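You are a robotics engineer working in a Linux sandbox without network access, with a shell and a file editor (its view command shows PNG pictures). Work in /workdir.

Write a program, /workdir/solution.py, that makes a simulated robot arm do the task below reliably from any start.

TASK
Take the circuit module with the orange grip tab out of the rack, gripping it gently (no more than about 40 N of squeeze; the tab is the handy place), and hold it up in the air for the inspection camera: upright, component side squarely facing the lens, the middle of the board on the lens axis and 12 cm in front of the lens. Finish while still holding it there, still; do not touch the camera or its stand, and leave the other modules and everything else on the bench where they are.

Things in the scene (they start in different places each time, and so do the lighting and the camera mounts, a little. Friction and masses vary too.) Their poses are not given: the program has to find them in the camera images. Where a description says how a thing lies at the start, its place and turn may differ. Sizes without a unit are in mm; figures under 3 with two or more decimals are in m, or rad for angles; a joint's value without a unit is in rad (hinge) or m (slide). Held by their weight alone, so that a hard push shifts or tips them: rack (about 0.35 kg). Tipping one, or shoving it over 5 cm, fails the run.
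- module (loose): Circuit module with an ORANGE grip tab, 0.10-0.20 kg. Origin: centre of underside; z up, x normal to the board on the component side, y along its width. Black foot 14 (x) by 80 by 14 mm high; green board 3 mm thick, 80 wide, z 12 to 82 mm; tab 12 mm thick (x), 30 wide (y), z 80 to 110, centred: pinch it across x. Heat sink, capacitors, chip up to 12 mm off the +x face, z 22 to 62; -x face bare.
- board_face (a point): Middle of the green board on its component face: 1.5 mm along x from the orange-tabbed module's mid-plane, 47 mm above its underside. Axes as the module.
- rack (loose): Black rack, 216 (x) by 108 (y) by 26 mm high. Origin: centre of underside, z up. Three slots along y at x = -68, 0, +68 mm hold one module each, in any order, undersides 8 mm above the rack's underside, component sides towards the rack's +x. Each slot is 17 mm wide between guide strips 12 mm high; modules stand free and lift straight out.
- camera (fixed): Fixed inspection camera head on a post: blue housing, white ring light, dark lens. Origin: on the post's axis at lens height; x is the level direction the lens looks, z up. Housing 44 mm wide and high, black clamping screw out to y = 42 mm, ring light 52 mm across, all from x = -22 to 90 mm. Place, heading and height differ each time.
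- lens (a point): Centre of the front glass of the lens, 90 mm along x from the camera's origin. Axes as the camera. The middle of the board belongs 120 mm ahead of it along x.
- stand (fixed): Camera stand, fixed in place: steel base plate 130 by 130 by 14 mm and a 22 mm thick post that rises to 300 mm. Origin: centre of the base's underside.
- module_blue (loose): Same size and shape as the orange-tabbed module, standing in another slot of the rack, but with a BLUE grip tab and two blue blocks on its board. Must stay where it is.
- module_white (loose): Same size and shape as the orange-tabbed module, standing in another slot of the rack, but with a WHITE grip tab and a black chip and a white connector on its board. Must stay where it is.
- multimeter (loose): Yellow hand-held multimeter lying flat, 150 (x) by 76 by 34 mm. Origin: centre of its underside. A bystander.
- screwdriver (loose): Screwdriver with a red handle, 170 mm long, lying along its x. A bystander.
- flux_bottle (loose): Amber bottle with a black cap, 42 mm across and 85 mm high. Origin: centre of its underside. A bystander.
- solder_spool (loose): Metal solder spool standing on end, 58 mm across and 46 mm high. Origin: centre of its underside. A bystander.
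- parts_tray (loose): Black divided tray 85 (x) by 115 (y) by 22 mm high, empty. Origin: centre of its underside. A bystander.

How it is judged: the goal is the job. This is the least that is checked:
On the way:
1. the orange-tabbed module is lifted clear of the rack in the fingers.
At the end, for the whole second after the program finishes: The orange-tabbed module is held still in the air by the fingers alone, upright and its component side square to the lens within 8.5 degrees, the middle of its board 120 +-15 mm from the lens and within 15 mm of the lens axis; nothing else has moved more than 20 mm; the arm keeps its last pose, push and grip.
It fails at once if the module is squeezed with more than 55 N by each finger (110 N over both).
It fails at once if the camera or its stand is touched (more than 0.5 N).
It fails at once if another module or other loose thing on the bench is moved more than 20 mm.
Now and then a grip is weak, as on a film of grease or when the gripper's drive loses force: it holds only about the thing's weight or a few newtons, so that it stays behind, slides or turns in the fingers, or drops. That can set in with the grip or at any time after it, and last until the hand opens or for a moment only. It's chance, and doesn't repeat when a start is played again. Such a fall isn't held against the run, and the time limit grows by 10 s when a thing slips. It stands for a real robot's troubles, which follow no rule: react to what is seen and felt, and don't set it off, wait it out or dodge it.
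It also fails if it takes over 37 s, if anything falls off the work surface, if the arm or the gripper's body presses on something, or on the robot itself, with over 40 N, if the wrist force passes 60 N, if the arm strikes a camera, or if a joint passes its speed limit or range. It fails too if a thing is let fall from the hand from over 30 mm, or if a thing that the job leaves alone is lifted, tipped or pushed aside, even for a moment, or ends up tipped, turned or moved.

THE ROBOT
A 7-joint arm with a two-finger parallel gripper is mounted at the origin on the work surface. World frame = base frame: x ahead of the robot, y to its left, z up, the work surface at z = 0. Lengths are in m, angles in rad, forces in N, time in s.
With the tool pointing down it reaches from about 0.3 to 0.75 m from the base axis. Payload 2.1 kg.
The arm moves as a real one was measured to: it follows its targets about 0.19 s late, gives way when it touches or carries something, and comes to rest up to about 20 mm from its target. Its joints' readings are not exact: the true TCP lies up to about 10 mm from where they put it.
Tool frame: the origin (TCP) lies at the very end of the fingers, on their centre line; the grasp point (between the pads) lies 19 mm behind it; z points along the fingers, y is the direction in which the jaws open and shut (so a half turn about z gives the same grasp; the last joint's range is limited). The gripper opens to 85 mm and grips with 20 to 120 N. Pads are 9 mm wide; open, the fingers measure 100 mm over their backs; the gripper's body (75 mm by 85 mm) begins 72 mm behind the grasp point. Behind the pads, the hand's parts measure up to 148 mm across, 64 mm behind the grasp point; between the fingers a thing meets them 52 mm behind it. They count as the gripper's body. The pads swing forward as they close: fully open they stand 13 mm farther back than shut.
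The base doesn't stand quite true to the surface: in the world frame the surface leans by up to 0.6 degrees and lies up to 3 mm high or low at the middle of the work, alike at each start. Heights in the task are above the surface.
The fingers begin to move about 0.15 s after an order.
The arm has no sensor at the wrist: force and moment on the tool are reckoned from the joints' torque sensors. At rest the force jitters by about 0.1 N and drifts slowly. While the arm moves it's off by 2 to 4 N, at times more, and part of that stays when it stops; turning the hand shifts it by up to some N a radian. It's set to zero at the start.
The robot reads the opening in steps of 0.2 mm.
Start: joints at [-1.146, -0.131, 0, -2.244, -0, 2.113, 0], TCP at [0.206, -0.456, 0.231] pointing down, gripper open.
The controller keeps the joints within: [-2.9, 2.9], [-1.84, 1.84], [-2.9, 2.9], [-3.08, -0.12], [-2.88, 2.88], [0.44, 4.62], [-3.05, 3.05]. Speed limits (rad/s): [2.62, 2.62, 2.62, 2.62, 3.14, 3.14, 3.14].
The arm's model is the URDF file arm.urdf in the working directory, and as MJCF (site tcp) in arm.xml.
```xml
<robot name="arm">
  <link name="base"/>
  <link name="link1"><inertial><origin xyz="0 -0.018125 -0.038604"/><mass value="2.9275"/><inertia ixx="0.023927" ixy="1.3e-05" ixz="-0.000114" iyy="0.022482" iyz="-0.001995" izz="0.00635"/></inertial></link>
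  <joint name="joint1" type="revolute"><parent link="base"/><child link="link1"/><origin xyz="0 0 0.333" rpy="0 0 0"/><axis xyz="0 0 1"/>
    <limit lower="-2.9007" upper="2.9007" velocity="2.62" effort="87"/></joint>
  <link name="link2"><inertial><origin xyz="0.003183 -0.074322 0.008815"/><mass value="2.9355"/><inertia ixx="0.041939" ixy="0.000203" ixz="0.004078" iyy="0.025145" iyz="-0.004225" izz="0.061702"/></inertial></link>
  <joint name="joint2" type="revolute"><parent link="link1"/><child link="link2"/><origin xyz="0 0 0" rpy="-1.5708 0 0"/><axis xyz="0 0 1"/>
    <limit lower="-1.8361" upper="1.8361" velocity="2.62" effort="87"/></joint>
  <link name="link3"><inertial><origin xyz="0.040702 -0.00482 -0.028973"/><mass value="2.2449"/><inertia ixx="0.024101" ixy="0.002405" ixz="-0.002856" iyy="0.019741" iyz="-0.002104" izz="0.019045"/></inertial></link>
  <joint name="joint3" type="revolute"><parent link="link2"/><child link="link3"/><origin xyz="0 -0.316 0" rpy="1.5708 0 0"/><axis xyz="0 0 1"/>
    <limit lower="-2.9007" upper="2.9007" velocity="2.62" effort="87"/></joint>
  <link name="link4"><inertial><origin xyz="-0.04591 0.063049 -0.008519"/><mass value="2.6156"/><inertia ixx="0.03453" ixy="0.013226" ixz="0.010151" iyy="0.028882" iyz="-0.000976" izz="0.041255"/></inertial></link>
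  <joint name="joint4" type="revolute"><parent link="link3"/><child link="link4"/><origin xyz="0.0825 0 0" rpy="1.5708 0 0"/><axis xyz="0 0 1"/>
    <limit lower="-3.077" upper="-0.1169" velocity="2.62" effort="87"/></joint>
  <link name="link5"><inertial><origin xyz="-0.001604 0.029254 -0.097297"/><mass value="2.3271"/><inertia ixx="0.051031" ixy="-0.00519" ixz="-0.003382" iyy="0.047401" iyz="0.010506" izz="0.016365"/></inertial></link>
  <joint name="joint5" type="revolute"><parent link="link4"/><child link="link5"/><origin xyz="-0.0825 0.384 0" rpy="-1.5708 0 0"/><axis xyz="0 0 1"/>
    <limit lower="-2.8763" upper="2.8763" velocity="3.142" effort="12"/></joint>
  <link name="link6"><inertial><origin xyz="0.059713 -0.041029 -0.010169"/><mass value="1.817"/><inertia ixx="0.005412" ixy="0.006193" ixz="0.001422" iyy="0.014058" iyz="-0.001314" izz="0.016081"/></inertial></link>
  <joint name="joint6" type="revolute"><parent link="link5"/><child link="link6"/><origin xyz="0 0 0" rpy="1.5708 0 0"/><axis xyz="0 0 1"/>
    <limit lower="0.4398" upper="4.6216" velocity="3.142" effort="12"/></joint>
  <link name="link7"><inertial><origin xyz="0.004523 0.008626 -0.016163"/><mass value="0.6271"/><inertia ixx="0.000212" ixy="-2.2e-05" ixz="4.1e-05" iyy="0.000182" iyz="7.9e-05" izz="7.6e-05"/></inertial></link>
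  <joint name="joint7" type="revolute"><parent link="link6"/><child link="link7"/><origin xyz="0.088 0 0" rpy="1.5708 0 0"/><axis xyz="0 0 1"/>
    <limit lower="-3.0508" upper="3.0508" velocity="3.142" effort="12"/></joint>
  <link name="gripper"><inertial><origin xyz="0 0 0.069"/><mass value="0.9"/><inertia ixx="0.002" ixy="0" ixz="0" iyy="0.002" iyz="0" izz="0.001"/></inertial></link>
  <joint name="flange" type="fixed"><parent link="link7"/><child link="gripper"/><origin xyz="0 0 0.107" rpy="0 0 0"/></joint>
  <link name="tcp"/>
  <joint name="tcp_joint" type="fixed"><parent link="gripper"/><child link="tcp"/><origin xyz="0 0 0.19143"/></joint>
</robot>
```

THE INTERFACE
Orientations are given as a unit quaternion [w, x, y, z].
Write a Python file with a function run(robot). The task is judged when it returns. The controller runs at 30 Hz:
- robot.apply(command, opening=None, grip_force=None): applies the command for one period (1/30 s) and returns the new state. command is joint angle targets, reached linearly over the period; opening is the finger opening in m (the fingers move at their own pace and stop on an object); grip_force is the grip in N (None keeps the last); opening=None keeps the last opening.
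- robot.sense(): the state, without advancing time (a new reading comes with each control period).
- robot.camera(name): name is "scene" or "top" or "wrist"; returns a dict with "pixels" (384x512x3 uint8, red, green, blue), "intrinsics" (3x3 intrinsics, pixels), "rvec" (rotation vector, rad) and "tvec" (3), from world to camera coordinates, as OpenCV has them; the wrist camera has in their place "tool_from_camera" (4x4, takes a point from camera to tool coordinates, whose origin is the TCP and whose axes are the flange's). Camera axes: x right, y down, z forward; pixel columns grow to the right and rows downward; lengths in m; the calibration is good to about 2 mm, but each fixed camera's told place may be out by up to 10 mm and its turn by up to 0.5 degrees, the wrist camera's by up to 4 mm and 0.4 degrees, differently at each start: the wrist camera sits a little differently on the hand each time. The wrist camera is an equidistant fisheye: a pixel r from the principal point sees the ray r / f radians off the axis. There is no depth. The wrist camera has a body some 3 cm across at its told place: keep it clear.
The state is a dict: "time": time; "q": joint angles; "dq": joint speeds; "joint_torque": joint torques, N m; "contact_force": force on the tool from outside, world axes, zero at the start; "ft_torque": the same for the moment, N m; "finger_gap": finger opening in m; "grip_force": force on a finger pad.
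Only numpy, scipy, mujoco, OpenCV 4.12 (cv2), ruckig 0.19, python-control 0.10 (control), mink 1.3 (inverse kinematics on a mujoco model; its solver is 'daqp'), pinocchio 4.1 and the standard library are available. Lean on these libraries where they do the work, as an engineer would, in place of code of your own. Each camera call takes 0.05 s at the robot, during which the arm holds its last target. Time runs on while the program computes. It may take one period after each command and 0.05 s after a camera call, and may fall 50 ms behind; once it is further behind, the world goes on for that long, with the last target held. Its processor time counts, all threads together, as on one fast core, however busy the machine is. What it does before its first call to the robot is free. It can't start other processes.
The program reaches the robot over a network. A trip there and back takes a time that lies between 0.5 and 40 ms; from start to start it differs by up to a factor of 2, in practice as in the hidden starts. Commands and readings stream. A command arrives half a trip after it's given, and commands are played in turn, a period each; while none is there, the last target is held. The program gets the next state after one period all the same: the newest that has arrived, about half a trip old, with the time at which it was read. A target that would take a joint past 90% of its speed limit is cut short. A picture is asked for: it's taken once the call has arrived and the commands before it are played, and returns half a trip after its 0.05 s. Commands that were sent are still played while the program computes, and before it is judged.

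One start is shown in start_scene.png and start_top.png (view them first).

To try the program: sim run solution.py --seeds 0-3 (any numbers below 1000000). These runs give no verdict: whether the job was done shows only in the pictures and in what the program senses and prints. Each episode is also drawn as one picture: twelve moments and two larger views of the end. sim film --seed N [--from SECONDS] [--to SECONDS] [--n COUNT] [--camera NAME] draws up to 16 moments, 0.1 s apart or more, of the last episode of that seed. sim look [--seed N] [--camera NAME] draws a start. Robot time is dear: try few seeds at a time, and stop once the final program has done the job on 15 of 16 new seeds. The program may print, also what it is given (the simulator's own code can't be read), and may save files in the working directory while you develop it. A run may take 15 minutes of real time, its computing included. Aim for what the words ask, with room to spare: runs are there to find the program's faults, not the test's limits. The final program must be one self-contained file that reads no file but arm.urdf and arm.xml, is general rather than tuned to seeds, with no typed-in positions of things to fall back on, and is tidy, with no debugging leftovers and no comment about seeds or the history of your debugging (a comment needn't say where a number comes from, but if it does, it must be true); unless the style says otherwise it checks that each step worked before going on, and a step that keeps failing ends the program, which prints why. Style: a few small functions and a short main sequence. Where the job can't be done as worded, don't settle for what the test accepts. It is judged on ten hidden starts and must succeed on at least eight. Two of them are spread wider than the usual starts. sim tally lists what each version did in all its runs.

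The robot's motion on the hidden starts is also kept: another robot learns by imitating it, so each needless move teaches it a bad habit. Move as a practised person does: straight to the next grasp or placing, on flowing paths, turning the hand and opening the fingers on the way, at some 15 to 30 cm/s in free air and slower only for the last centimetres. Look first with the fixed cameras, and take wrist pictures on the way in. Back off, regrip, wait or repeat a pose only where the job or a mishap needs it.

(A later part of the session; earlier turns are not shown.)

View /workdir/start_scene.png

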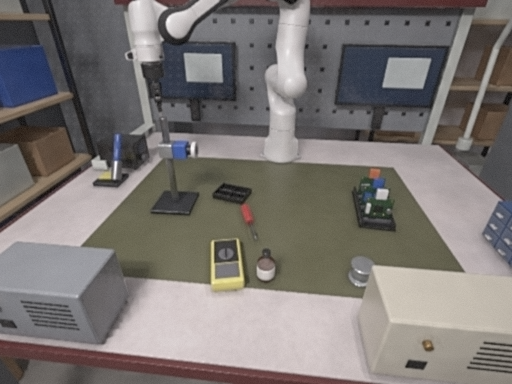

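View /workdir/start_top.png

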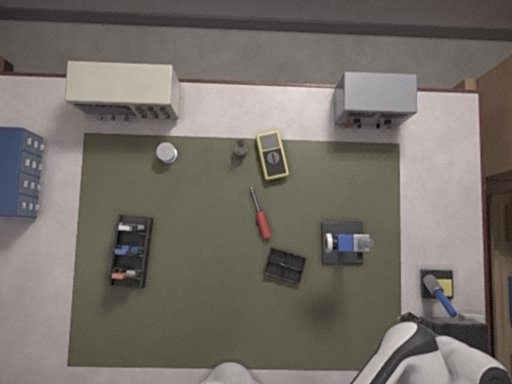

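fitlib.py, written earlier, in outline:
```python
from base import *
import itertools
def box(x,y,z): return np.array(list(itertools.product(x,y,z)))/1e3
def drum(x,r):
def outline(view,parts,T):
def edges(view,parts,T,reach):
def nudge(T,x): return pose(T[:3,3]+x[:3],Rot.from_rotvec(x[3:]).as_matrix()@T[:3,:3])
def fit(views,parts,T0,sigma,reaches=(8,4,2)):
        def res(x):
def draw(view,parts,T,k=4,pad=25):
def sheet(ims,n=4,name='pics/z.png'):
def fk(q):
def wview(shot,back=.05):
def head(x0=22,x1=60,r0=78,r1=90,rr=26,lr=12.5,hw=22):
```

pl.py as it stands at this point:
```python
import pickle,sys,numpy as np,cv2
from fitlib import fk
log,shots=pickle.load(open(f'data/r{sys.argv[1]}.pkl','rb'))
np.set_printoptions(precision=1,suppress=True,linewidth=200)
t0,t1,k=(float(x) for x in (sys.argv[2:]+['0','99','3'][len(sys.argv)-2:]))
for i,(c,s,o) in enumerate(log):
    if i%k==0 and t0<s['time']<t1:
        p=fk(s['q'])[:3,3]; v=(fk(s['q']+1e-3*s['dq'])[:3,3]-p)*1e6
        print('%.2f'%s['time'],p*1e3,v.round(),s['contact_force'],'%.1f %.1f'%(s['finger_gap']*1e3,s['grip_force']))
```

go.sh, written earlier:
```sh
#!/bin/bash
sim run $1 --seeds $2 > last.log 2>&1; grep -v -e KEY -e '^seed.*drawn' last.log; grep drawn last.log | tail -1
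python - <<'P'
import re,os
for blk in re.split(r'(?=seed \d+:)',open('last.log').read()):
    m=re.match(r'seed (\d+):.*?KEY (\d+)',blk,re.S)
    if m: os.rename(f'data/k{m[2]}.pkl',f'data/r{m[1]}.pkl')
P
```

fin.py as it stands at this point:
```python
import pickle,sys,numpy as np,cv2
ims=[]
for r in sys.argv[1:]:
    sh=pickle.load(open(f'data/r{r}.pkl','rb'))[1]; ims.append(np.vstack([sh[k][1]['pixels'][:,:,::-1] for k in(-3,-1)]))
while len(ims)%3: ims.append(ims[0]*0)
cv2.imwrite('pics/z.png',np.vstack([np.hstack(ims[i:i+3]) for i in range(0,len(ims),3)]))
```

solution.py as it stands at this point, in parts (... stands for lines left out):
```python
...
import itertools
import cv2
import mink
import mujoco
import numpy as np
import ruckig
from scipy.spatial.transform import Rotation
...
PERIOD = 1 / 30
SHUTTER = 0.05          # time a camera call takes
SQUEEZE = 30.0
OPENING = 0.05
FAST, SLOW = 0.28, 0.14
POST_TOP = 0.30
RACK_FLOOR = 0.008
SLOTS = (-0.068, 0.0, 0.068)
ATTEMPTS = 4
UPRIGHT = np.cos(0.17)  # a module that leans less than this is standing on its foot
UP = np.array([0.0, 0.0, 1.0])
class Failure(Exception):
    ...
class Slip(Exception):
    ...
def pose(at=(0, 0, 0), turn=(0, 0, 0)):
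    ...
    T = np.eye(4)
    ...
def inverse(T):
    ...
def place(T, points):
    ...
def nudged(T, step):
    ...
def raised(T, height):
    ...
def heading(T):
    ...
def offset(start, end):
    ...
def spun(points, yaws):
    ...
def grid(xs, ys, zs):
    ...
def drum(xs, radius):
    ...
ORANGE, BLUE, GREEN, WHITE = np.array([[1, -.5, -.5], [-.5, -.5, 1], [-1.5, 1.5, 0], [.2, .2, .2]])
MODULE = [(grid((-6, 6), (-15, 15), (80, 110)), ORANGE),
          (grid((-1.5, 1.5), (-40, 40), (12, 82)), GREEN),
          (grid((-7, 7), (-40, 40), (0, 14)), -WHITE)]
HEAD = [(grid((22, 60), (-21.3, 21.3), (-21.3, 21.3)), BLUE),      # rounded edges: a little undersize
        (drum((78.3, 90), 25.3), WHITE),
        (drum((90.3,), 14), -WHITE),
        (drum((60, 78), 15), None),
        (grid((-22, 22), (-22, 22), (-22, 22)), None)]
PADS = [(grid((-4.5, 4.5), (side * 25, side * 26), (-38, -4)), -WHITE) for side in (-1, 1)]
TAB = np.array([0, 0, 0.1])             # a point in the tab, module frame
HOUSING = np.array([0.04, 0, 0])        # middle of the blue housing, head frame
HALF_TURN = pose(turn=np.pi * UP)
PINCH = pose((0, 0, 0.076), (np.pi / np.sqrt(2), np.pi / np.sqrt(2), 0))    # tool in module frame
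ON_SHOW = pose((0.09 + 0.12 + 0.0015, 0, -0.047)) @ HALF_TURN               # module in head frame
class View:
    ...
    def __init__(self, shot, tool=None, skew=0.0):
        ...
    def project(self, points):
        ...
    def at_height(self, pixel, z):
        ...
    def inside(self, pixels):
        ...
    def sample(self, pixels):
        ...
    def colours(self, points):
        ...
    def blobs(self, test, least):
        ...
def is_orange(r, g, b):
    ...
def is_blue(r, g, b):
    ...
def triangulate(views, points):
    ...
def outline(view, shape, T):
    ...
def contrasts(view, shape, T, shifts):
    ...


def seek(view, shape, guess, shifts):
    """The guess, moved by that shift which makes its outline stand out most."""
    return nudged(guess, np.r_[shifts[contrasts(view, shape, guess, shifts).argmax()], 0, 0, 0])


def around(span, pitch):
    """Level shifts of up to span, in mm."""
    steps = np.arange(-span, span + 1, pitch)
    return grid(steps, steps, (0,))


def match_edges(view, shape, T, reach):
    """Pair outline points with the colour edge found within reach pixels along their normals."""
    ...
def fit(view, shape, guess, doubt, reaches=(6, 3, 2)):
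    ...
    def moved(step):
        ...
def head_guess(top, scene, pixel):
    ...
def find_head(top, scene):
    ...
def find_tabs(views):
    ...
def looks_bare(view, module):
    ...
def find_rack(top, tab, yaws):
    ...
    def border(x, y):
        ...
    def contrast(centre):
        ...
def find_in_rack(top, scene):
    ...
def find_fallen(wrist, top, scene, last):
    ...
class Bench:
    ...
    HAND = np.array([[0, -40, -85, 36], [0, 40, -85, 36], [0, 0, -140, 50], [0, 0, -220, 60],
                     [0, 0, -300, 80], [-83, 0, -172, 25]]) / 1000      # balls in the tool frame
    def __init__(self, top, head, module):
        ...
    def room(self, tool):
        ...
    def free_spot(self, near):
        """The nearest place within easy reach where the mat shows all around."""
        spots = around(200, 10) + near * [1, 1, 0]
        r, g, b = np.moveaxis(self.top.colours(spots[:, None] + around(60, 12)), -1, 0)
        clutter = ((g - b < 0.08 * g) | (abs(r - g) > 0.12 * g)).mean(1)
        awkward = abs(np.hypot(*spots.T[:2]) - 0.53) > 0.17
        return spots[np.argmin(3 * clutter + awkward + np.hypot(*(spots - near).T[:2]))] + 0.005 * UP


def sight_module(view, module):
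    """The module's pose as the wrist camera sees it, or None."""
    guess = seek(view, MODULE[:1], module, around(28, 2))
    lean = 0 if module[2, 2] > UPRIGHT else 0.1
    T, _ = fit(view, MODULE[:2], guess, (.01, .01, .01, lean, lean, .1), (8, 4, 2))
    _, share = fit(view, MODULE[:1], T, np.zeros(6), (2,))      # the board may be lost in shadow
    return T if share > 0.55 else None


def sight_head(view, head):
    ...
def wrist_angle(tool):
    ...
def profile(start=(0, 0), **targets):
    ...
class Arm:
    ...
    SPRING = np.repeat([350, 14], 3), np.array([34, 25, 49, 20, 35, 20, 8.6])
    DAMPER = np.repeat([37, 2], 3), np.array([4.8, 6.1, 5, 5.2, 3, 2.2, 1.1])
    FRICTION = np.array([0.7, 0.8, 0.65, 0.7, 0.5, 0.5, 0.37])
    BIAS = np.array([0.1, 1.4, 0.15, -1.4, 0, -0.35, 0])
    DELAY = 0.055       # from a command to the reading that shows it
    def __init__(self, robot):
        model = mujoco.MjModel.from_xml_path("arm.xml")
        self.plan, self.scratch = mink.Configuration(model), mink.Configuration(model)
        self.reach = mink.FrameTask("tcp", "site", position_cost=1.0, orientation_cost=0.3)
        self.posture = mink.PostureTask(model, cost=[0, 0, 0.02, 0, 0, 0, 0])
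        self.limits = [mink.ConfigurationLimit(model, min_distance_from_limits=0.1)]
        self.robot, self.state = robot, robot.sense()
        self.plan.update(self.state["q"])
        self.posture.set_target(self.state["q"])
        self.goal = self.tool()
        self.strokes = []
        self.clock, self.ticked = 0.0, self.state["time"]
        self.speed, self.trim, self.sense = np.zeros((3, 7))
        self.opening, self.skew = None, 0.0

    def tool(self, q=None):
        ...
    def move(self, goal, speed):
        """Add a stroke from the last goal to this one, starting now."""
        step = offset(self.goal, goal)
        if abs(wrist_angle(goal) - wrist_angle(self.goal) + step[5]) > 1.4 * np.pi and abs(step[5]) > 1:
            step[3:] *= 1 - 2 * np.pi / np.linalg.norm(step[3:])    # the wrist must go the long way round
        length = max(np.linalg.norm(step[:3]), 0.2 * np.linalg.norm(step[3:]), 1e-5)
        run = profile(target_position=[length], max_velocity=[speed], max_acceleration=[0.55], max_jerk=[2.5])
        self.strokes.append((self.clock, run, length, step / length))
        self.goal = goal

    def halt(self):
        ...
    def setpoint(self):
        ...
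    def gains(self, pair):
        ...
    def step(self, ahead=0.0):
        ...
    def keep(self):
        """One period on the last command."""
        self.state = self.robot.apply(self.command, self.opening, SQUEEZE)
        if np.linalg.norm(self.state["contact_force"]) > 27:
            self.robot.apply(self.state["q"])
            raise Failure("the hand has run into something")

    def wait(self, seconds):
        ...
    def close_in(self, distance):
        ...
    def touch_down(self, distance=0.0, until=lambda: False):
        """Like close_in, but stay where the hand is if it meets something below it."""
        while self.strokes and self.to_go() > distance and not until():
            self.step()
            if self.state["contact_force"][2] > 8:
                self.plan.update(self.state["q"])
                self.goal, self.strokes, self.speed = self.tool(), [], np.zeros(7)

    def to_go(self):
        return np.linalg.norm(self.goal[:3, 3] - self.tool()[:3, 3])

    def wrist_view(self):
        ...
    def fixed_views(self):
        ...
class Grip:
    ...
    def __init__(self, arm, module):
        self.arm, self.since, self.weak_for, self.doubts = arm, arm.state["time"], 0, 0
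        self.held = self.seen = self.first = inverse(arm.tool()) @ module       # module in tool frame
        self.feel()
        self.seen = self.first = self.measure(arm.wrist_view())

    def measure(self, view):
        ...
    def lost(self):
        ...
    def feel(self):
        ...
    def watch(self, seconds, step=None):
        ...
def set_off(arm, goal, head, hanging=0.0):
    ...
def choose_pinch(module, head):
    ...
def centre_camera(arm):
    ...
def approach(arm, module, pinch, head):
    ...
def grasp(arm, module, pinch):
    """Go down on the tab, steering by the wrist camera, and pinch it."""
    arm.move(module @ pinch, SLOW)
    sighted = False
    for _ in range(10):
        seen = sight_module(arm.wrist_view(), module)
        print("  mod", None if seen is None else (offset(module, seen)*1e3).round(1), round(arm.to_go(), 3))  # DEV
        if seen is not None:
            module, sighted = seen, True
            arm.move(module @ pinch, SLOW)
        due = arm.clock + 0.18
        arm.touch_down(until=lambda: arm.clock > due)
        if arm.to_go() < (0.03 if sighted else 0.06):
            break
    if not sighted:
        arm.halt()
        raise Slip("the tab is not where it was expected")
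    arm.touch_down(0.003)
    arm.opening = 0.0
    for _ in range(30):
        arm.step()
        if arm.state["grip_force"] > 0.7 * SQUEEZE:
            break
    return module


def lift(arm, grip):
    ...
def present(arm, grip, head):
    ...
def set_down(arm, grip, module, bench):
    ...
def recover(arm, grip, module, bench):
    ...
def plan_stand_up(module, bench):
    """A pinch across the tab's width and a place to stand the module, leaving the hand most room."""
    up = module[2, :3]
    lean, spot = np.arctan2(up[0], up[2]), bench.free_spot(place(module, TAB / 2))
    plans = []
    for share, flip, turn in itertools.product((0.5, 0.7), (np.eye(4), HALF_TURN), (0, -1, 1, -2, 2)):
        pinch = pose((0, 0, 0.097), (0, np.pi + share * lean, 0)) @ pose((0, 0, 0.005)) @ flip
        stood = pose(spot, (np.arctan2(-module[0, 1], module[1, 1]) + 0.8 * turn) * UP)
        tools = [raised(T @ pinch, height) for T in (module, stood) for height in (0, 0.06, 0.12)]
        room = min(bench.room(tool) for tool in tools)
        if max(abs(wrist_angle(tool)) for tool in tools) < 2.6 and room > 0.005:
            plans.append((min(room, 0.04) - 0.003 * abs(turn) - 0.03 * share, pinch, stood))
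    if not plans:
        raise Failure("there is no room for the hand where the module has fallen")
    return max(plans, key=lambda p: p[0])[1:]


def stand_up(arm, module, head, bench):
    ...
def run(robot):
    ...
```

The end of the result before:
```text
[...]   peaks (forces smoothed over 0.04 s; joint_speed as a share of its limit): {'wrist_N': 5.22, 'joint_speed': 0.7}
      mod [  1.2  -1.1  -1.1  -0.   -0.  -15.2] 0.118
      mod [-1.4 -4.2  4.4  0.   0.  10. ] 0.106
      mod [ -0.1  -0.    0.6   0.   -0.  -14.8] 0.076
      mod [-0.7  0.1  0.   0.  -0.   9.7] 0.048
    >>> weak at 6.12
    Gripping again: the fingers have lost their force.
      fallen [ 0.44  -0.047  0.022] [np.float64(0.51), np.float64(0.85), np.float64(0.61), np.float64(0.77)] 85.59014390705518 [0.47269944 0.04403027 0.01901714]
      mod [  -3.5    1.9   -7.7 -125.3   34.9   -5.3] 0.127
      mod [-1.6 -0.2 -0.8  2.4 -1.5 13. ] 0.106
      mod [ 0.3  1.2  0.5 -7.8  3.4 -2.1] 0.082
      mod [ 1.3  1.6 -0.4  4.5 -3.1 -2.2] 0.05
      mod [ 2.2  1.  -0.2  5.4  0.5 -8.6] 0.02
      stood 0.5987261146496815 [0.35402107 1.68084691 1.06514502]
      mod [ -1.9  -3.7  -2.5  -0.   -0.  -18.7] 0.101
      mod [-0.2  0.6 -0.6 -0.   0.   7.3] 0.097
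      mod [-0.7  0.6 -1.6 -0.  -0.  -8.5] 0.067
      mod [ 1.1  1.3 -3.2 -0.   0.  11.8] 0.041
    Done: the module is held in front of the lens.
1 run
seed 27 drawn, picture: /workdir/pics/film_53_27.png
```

```bash
cd /workdir; python - <<'E'
import pickle,cv2,numpy as np
ims=[]
for r,t0,t1 in((25,7.5,17),(27,9,18)):
  sh=[s for s in pickle.load(open(f'data/r{r}.pkl','rb'))[1] if s[0]=='wrist' and t0<s[2]['time']<t1]
  for s in sh[:12]:
    im=s[1]['pixels'][20:,74:438,::-1].copy(); cv2.putText(im,'%d %.1f'%(r,s[2]['time']),(5,20),0,.6,(0,0,255),2); ims.append(im)
from fitlib import sheet
sheet(ims,5)
E
python pl.py 25 7 15.5 8
```

View /workdir/pics/z.png

View /workdir/pics/film_53_27.png

```text
7.62 [482.  245.9 219.7] [-1.  0. -1.] [0.7 1.7 1.2] 49.9 0.0
7.89 [473.7 244.3 214.9] [-66.   2. -28.] [1.9 0.3 1.4] 49.9 0.0
8.16 [449.  249.6 206.4] [-105.   27.  -35.] [1.  0.2 1. ] 49.9 0.0
8.47 [421.6 251.6 193.3] [-70.  14. -65.] [ 0.9 -0.2  2.8] 49.9 0.0
8.85 [403.3 256.3 143.8] [ -20.    4. -167.] [-0.3 -0.3  2.1] 49.9 0.0
9.22 [405.9 259.4  88.1] [  84.  -24. -118.] [-2.7  0.3  2.9] 49.9 0.0
9.49 [423.5 256.2  70.8] [17. 14. -2.] [-1.1  0.1  1.2] 49.9 0.0
9.76 [422.  257.   70.3] [-9. -3. -9.] [-0.4 -0.4  1.8] 39.0 0.0
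10.03 [422.  257.2  70. ] [4. 0. 5.] [-2.7  0.1  2.2] 27.4 30.8
10.29 [425.1 257.3  82.6] [  7.  -4. 122.] [-0.5  0.5 -3.4] 27.4 30.8
10.56 [426.2 256.1 132.3] [ -5.  -1. 212.] [-1.3  0.1 -2.3] 27.4 30.8
10.82 [423.9 256.8 180.4] [ -2.   0. 123.] [-1.   1.  -0.2] 27.4 30.8
11.09 [425.4 246.1 198.1] [  22. -107.   34.] [-1.9  2.1 -1.3] 27.4 30.8
11.36 [434.5 204.4 205.7] [  40. -184.   23.] [-1.1  0.8  0.5] 27.4 30.7
11.62 [443.5 158.2 209.5] [  26. -148.    6.] [ 0.3  0.7 -0.6] 27.4 30.7
11.89 [447.  133.8 212.8] [  2. -31.  15.] [-0.2  0.3 -2.4] 27.4 30.7
12.21 [446.5 132.6 212.6] [ -0.   0. -45.] [-0.1  0.9  0.2] 27.4 30.7
12.47 [446.7 132.4 181.2] [   0.    4. -151.] [-0.6 -0.7  0.6] 27.4 30.7
12.74 [449.7 133.2 143.2] [  15.   -1. -144.] [-1.2  0.3  1.8] 27.4 30.7
13.01 [451.3 132.1 107.1] [   3.   -6. -103.] [-1.  -0.7 -0.3] 27.4 30.7
13.28 [452.  131.6  98.3] [0. 3. 1.] [-0.6 -0.2 -0.1] 27.4 30.7
13.54 [451.8 131.9  98.3] [ 1. -0.  0.] [-0.9  0.   1.5] 43.4 0.0
13.81 [452.5 131.8  98.9] [10. -1. 23.] [-1.7  0.2  0.2] 49.9 0.0
14.07 [465.2 130.7 122.9] [ 86. -13. 154.] [-1.4  0.1  0. ] 49.9 0.0
14.40 [493.6 126.  173.7] [ 74.  -7. 110.] [-1.2  0.3  0.6] 49.9 0.0
14.78 [490.9 131.5 163.3] [-104.   59. -146.] [ 0.7 -0.5  3.4] 49.9 0.0
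15.15 [454.1 145.9 116. ] [-36. -38. -68.] [0.8 1.7 2.4] 49.9 0.0
15.47 [439.3 138.9  89.1] [-66.  30. -70.] [1.7 0.2 1.5] 49.9 0.0
```

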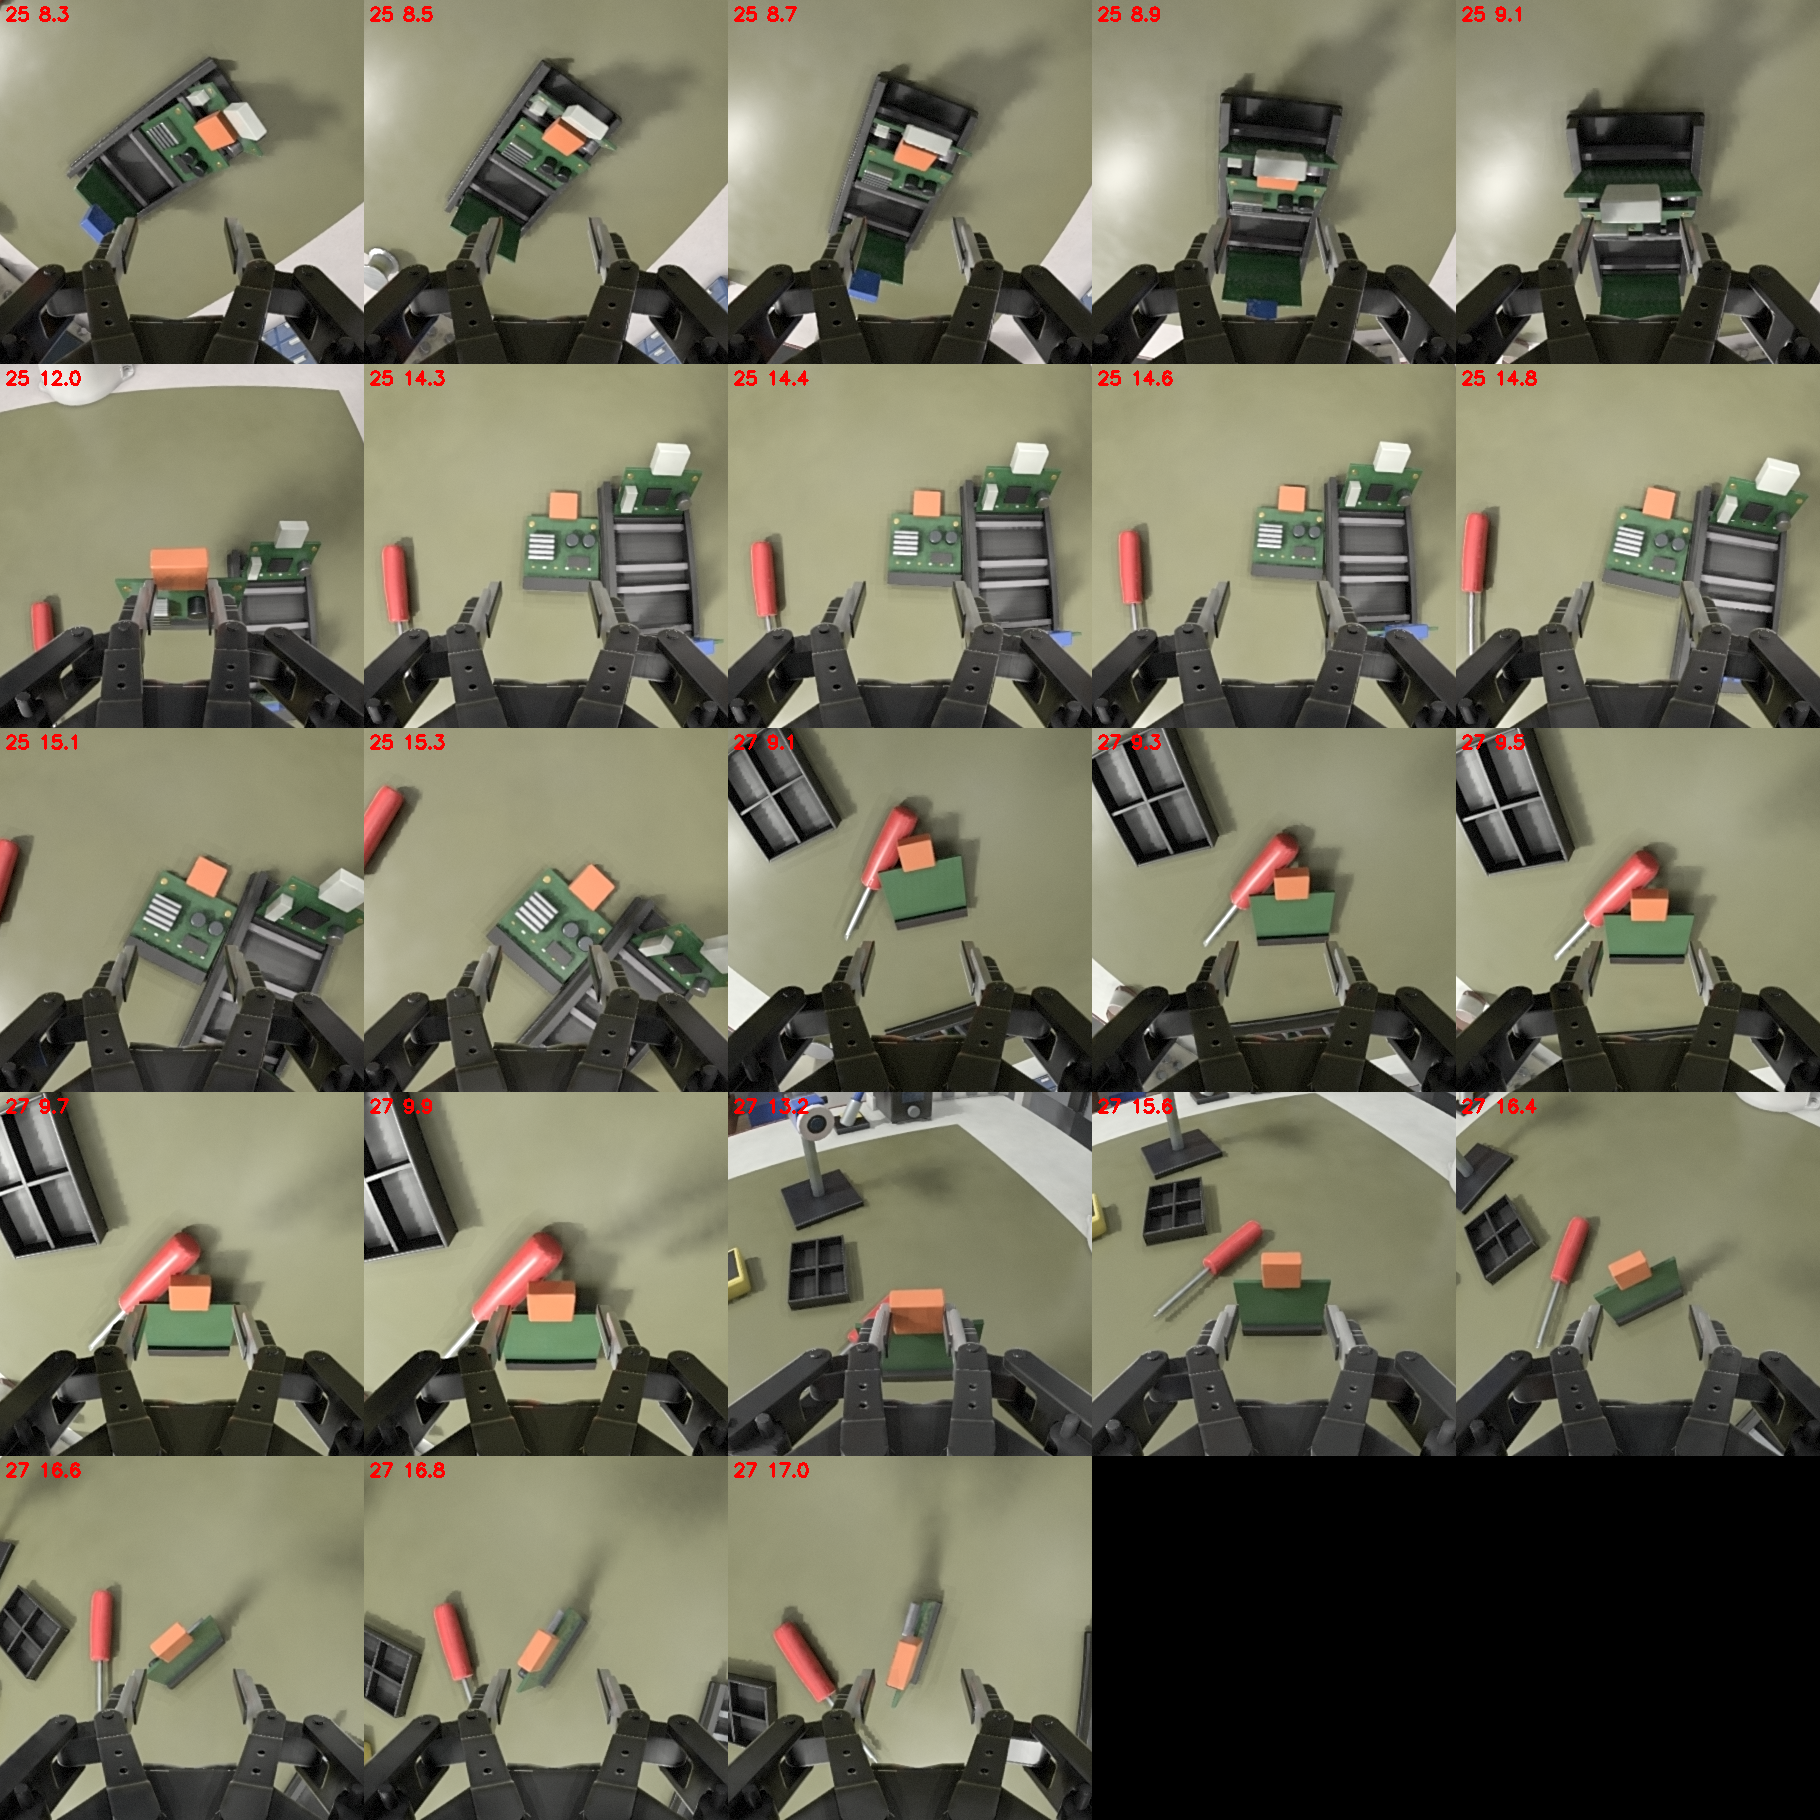

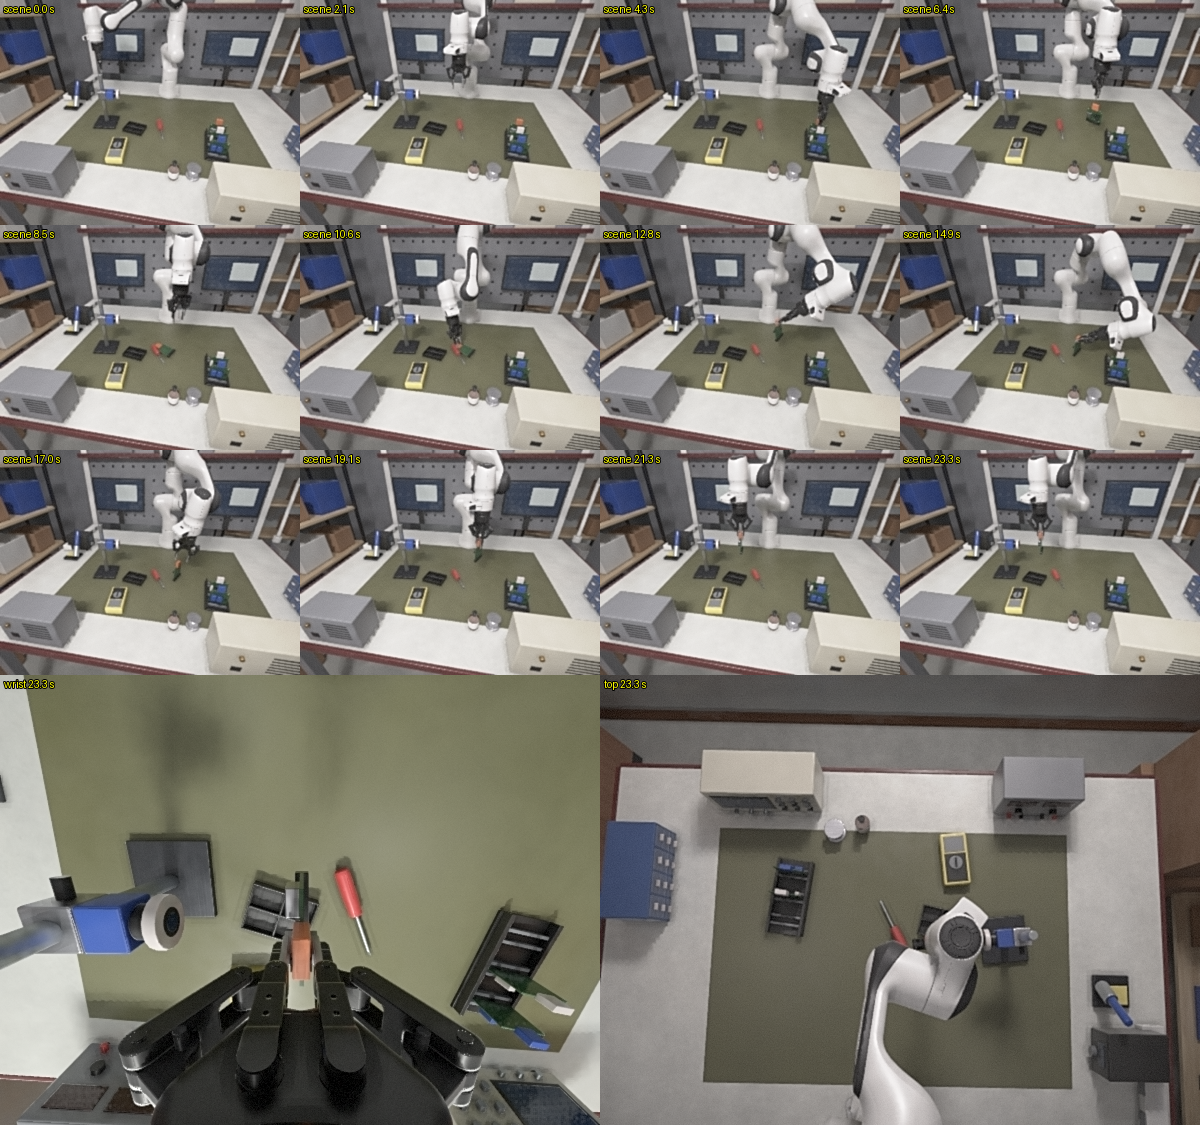

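```bash
cd /workdir; python - <<'E'
s=open('solution.py').read()
def rep(a,b):
    global s
    assert a in s,a
    s=s.replace(a,b)
rep('''    T, _ = fit(view, MODULE[:2], guess, (.01, .01, .01, lean, lean, .1), (8, 4, 2))
    _, share = fit(view, MODULE[:1], T, np.zeros(6), (2,))      # the board may be lost in shadow
    return T if share > 0.55 else None''','''    T, share = fit(view, MODULE[:2], guess, (.01, .01, .01, lean, lean, .1), (8, 4, 2))
    _, tab_share = fit(view, MODULE[:1], T, np.zeros(6), (2,))
    print("   shares %.2f %.2f" % (share, tab_share), end="")  # DEV
    return T if tab_share > 0.6 and share > 0.4 else None       # the board may be lost in shadow''')
rep("        if seen is not None:\n            module, sighted","        if seen is not None and not (sighted and distance(module, seen) > 0.018):\n            module, sighted")
rep('''def spun(''','''def span(step):
    """Length of a step, a radian of turn counting as 0.2 m."""
    return max(np.linalg.norm(step[:3]), 0.2 * np.linalg.norm(step[3:]))


def spun(''')
s=s.replace("distance(module, seen) > 0.018","span(offset(module, seen)) > 0.015")
rep("length = max(np.linalg.norm(step[:3]), 0.2 * np.linalg.norm(step[3:]), 1e-5)","length = max(span(step), 1e-5)")
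rep("return np.linalg.norm(self.goal[:3, 3] - self.tool()[:3, 3])","return span(offset(self.tool(), self.goal))")
rep('''def around(span, pitch):
    """Level shifts of up to span, in mm."""
    steps = np.arange(-span, span + 1, pitch)''','''def around(reach, pitch):
    """A level grid of shifts, given in mm."""
    steps = np.arange(-reach, reach + 1, pitch)''')
rep("> 1.4 * np.pi and","> np.pi and")
rep('''        if np.linalg.norm(self.state["contact_force"]) > 27:''','''        self.felt = self.state["contact_force"] - self.drift
        self.drift = self.drift + self.felt * PERIOD / 2.0
        if np.linalg.norm(self.felt) > 22:''')
rep('if self.state["contact_force"][2] > 8:','if self.felt[2] > 8:')
rep("        self.opening, self.skew = None, 0.0\n","        self.felt, self.drift = np.zeros((2, 3))\n        self.command, self.opening, self.skew = self.plan.q, None, 0.0\n")
rep(" + 0.005 * UP\n","\n")
rep('''    for _ in range(30):
        arm.step()
        if arm.state["grip_force"] > 0.7 * SQUEEZE:
            break
''','''    for _ in range(21):
        arm.step()
        if arm.state["grip_force"] > 0.7 * SQUEEZE:
            break
''')
rep('''        self.arm, self.since, self.weak_for, self.doubts = arm, arm.state["time"], 0, 0
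''','''        self.arm, self.doubts = arm, 0
        self.weak_for = np.inf                                                  # until force is felt
''')
rep("plans.append((min(room, 0.04) - 0.003 * abs(turn) - 0.03 * share, pinch, stood))","""face_in_view = tools[0][2, 0] < 0
            plans.append((min(room, 0.04) + 0.02 * face_in_view - 0.003 * abs(turn) - 0.03 * share, pinch, stood))""")
open('solution.py','w').write(s)
E
python - <<'E'
import pickle,glob,numpy as np
o=[]
for r in [1,2,4,5,*range(10,25),27]:
    log,_=pickle.load(open(f'/workdir/data/r{r}.pkl','rb')); d=np.zeros(3); F=[]
    for c,s,_ in log: f=s['contact_force']-d; d=d+f/60; F.append(f)
    F=np.array(F); o.append((round(float(F[:,2].max()),1),round(float(np.linalg.norm(F,axis=1).max()),1)))
print(o)
E
f(){ grep -v -e head -e slide -e printed; }
./go.sh w_b.py 25,26,30 | f; ./go.sh w_d.py 29 | f
```

```text
[(2.0, 6.7), (2.8, 4.9), (4.8, 6.5), (2.4, 6.3), (2.5, 6.0), (2.4, 5.5), (3.3, 5.4), (9.5, 9.7), (4.5, 5.6), (2.5, 4.2), (1.9, 5.6), (1.9, 5.2), (5.2, 5.7), (6.0, 6.2), (3.0, 7.5), (2.2, 5.8), (2.7, 5.5), (2.2, 7.1), (2.6, 6.0), (8.7, 8.7)]
seed 25: ran (13.45 s, 0.08 s of it while the program computed)
  peaks (forces smoothed over 0.04 s; joint_speed as a share of its limit): {'wrist_N': 3.44, 'joint_speed': 0.3}
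       shares 0.68 0.94  mod [18.2  1.5 -0.2 -0.  -0.  16.8] 0.12
       shares 0.60 1.00  mod [-1.1 -1.1  2.7 -0.  -0.  -7.4] 0.107
       shares 0.87 1.00  mod [-0.3 -2.   3.1 -0.  -0.  12.1] 0.076
       shares 0.90 1.00  mod [ -1.3   0.3   2.    0.   -0.  -10. ] 0.047
    >>> weak at 5.07
    Gripping again: the module is not between the fingers.
       shares 0.95 1.00   shares 0.89 1.00  mod [-0.  -0.3  0.8 -0.  -0.   0.8] 0.095
       shares 0.88 1.00  mod [-0.1  0.2  0.1 -0.  -0.  -1.2] 0.087
       shares 0.90 1.00  mod [-0.6  0.6 -0.4 -0.  -0.  -1.7] 0.054
       shares 0.93 1.00  mod [-0.5  1.2 -0.9 -0.  -0.   0.7] 0.024
    Done: the module is held in front of the lens.
seed 26: ran (23.63 s, 0.38 s of it while the program computed)
  peaks (forces smoothed over 0.04 s; joint_speed as a share of its limit): {'wrist_N': 5.85, 'joint_speed': 0.52}
       shares 0.76 0.78  mod [18.1 -2.3  0.6 -0.  -0.  25.5] 0.12
       shares 0.55 1.00  mod [-1.3 -1.7  0.5 -0.  -0.   2.4] 0.106
       shares 0.87 1.00  mod [-2.5 -5.5  4.9 -0.   0.  -2.8] 0.077
       shares 0.92 1.00  mod [ -1.    1.1  -1.7   0.   -0.  -12.6] 0.042
    >>> weak at 5.41
    Gripping again: the module is sliding out of the fingers.
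       shares 0.40 0.54  fallen [0.633 0.281 0.097] [np.float64(0.92), np.float64(0.27), np.float64(0.91), np.float64(0.2)] 17.831705037793668 [0.6023473  0.27300134 0.01103227]
       shares 0.99 1.00  mod [  6.3  -5.1   4.8   4.7 -23.7 -21.1] 0.112
       shares 1.00 1.00  mod [-1.5 -0.5  1.4 -0.5 -0.5  3.1] 0.102
       shares 1.00 1.00  mod [ 1.3 -0.4 -1.   1.8 -4.5 14.7] 0.079
       shares 0.99 1.00  mod [-1.8  0.9 -1.3  0.5  3.7  3.1] 0.048
       shares 1.00 1.00  mod [ 0.2  1.3  0.5  1.1 -1.4 -2.1] 0.02
      stood 0.9815950920245399 [0.05173037 0.30534835 0.0526999 ]
       shares 0.60 0.97  mod [-0.8  4.5 -0.6  0.  -0.  26.3] 0.112
       shares 0.77 1.00  mod [-1.3 -1.2  3.2  0.  -0.   0. ] 0.106
       shares 0.87 1.00  mod [ -1.1  -1.8   2.3   0.   -0.  -22.4] 0.074
       shares 0.88 1.00  mod [-0.   0.4  2.   0.  -0.  -2.1] 0.045
    Done: the module is held in front of the lens.
seed 30: ran (13.82 s, 0.08 s of it while the program computed)
  peaks (forces smoothed over 0.04 s; joint_speed as a share of its limit): {'wrist_N': 4.67, 'joint_speed': 0.4}
       shares 0.53 0.97  mod [14.7 -1.8 -0.8 -0.  -0.  38.3] 0.12
       shares 0.53 0.81  mod [-0.4 -0.6  0.9 -0.  -0.  -7.4] 0.108
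       shares 0.88 1.00  mod [-0.6 -3.3  2.7 -0.   0.   0.8] 0.078
       shares 0.93 1.00  mod [-1.3  0.7  1.8  0.  -0.  -7.8] 0.045
    >>> weak at 4.53
    Gripping again: the fingers have lost their force.
       shares 0.87 1.00   shares 0.95 1.00  mod [ 1.1 -0.4  0.9  0.   0.  -8.3] 0.086
       shares 0.88 1.00  mod [-1.6 -0.4  1.3 -0.   0.  12.7] 0.08
       shares 0.88 1.00  mod [-2.   0.1 -1.9  0.  -0.   4.8] 0.049
       shares 0.97 1.00  mod [  1.8   1.3   0.3   0.    0.  -10.1] 0.02
    Done: the module is held in front of the lens.
3 run
seed 30 drawn, picture: /workdir/pics/film_56_30.png
seed 29: ran (25.07 s, 0.28 s of it while the program computed)
  peaks (forces smoothed over 0.04 s; joint_speed as a share of its limit): {'wrist_N': 10.29, 'joint_speed': 0.65}
       shares 0.44 0.86  mod [14.   1.7  1.2 -0.  -0.  -6.2] 0.119
       shares 0.61 0.97  mod [-1.6 -2.9  0.7 -0.  -0.  22.6] 0.106
       shares 0.78 1.00  mod [-2.3 -3.9  4.4  0.   0.  16.9] 0.078
       shares 0.75 1.00  mod [-0.8  0.4  1.7  0.  -0.  -7.3] 0.046
       shares 0.82 1.00  mod [-0.5  0.7  0.5 -0.  -0.   0.3] 0.021
    >>> weak at 7.34
    Gripping again: the module is sliding out of the fingers.
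       shares 0.00 0.00  fallen [ 0.468 -0.238  0.03 ] [np.float64(0.67), np.float64(0.87), np.float64(0.85), np.float64(0.68)] 80.68223730171388 [ 0.55163045 -0.19322538  0.02262107]
       shares 0.99 0.97  mod [-10.7   3.8 -15.  -44.9 126.8 -15.1] 0.111
       shares 0.96 0.93  mod [ 0.5  2.   1.2  0.5 -3.8  8.1] 0.105
       shares 0.96 0.93  mod [ 1.   1.3 -1.3 -2.  13.7  2.4] 0.082
       shares 0.97 0.92  mod [ 0.9  0.   0.1 -6.1 -3.8  3.5] 0.05
       shares 0.95 0.95  mod [  0.8  -0.9   0.  -12.6  13.3   1.4] 0.019
      stood 0.9642857142857143 [ 1.78553977 -0.55898364  0.03936052]
       shares 0.87 1.00  mod [ 3.  -7.2  1.4  0.  -0.  15.2] 0.112
       shares 0.73 1.00  mod [ -0.7   1.5  -0.5  -0.    0.  -12.6] 0.106
       shares 0.85 1.00  mod [ -0.9   0.4   1.6  -0.    0.  -14.5] 0.082
       shares 0.90 1.00  mod [ 0.3  2.2  0.8 -0.   0.   1.4] 0.047
    Done: the module is held in front of the lens.
1 run
seed 29 drawn, picture: /workdir/pics/film_57_29.png
```

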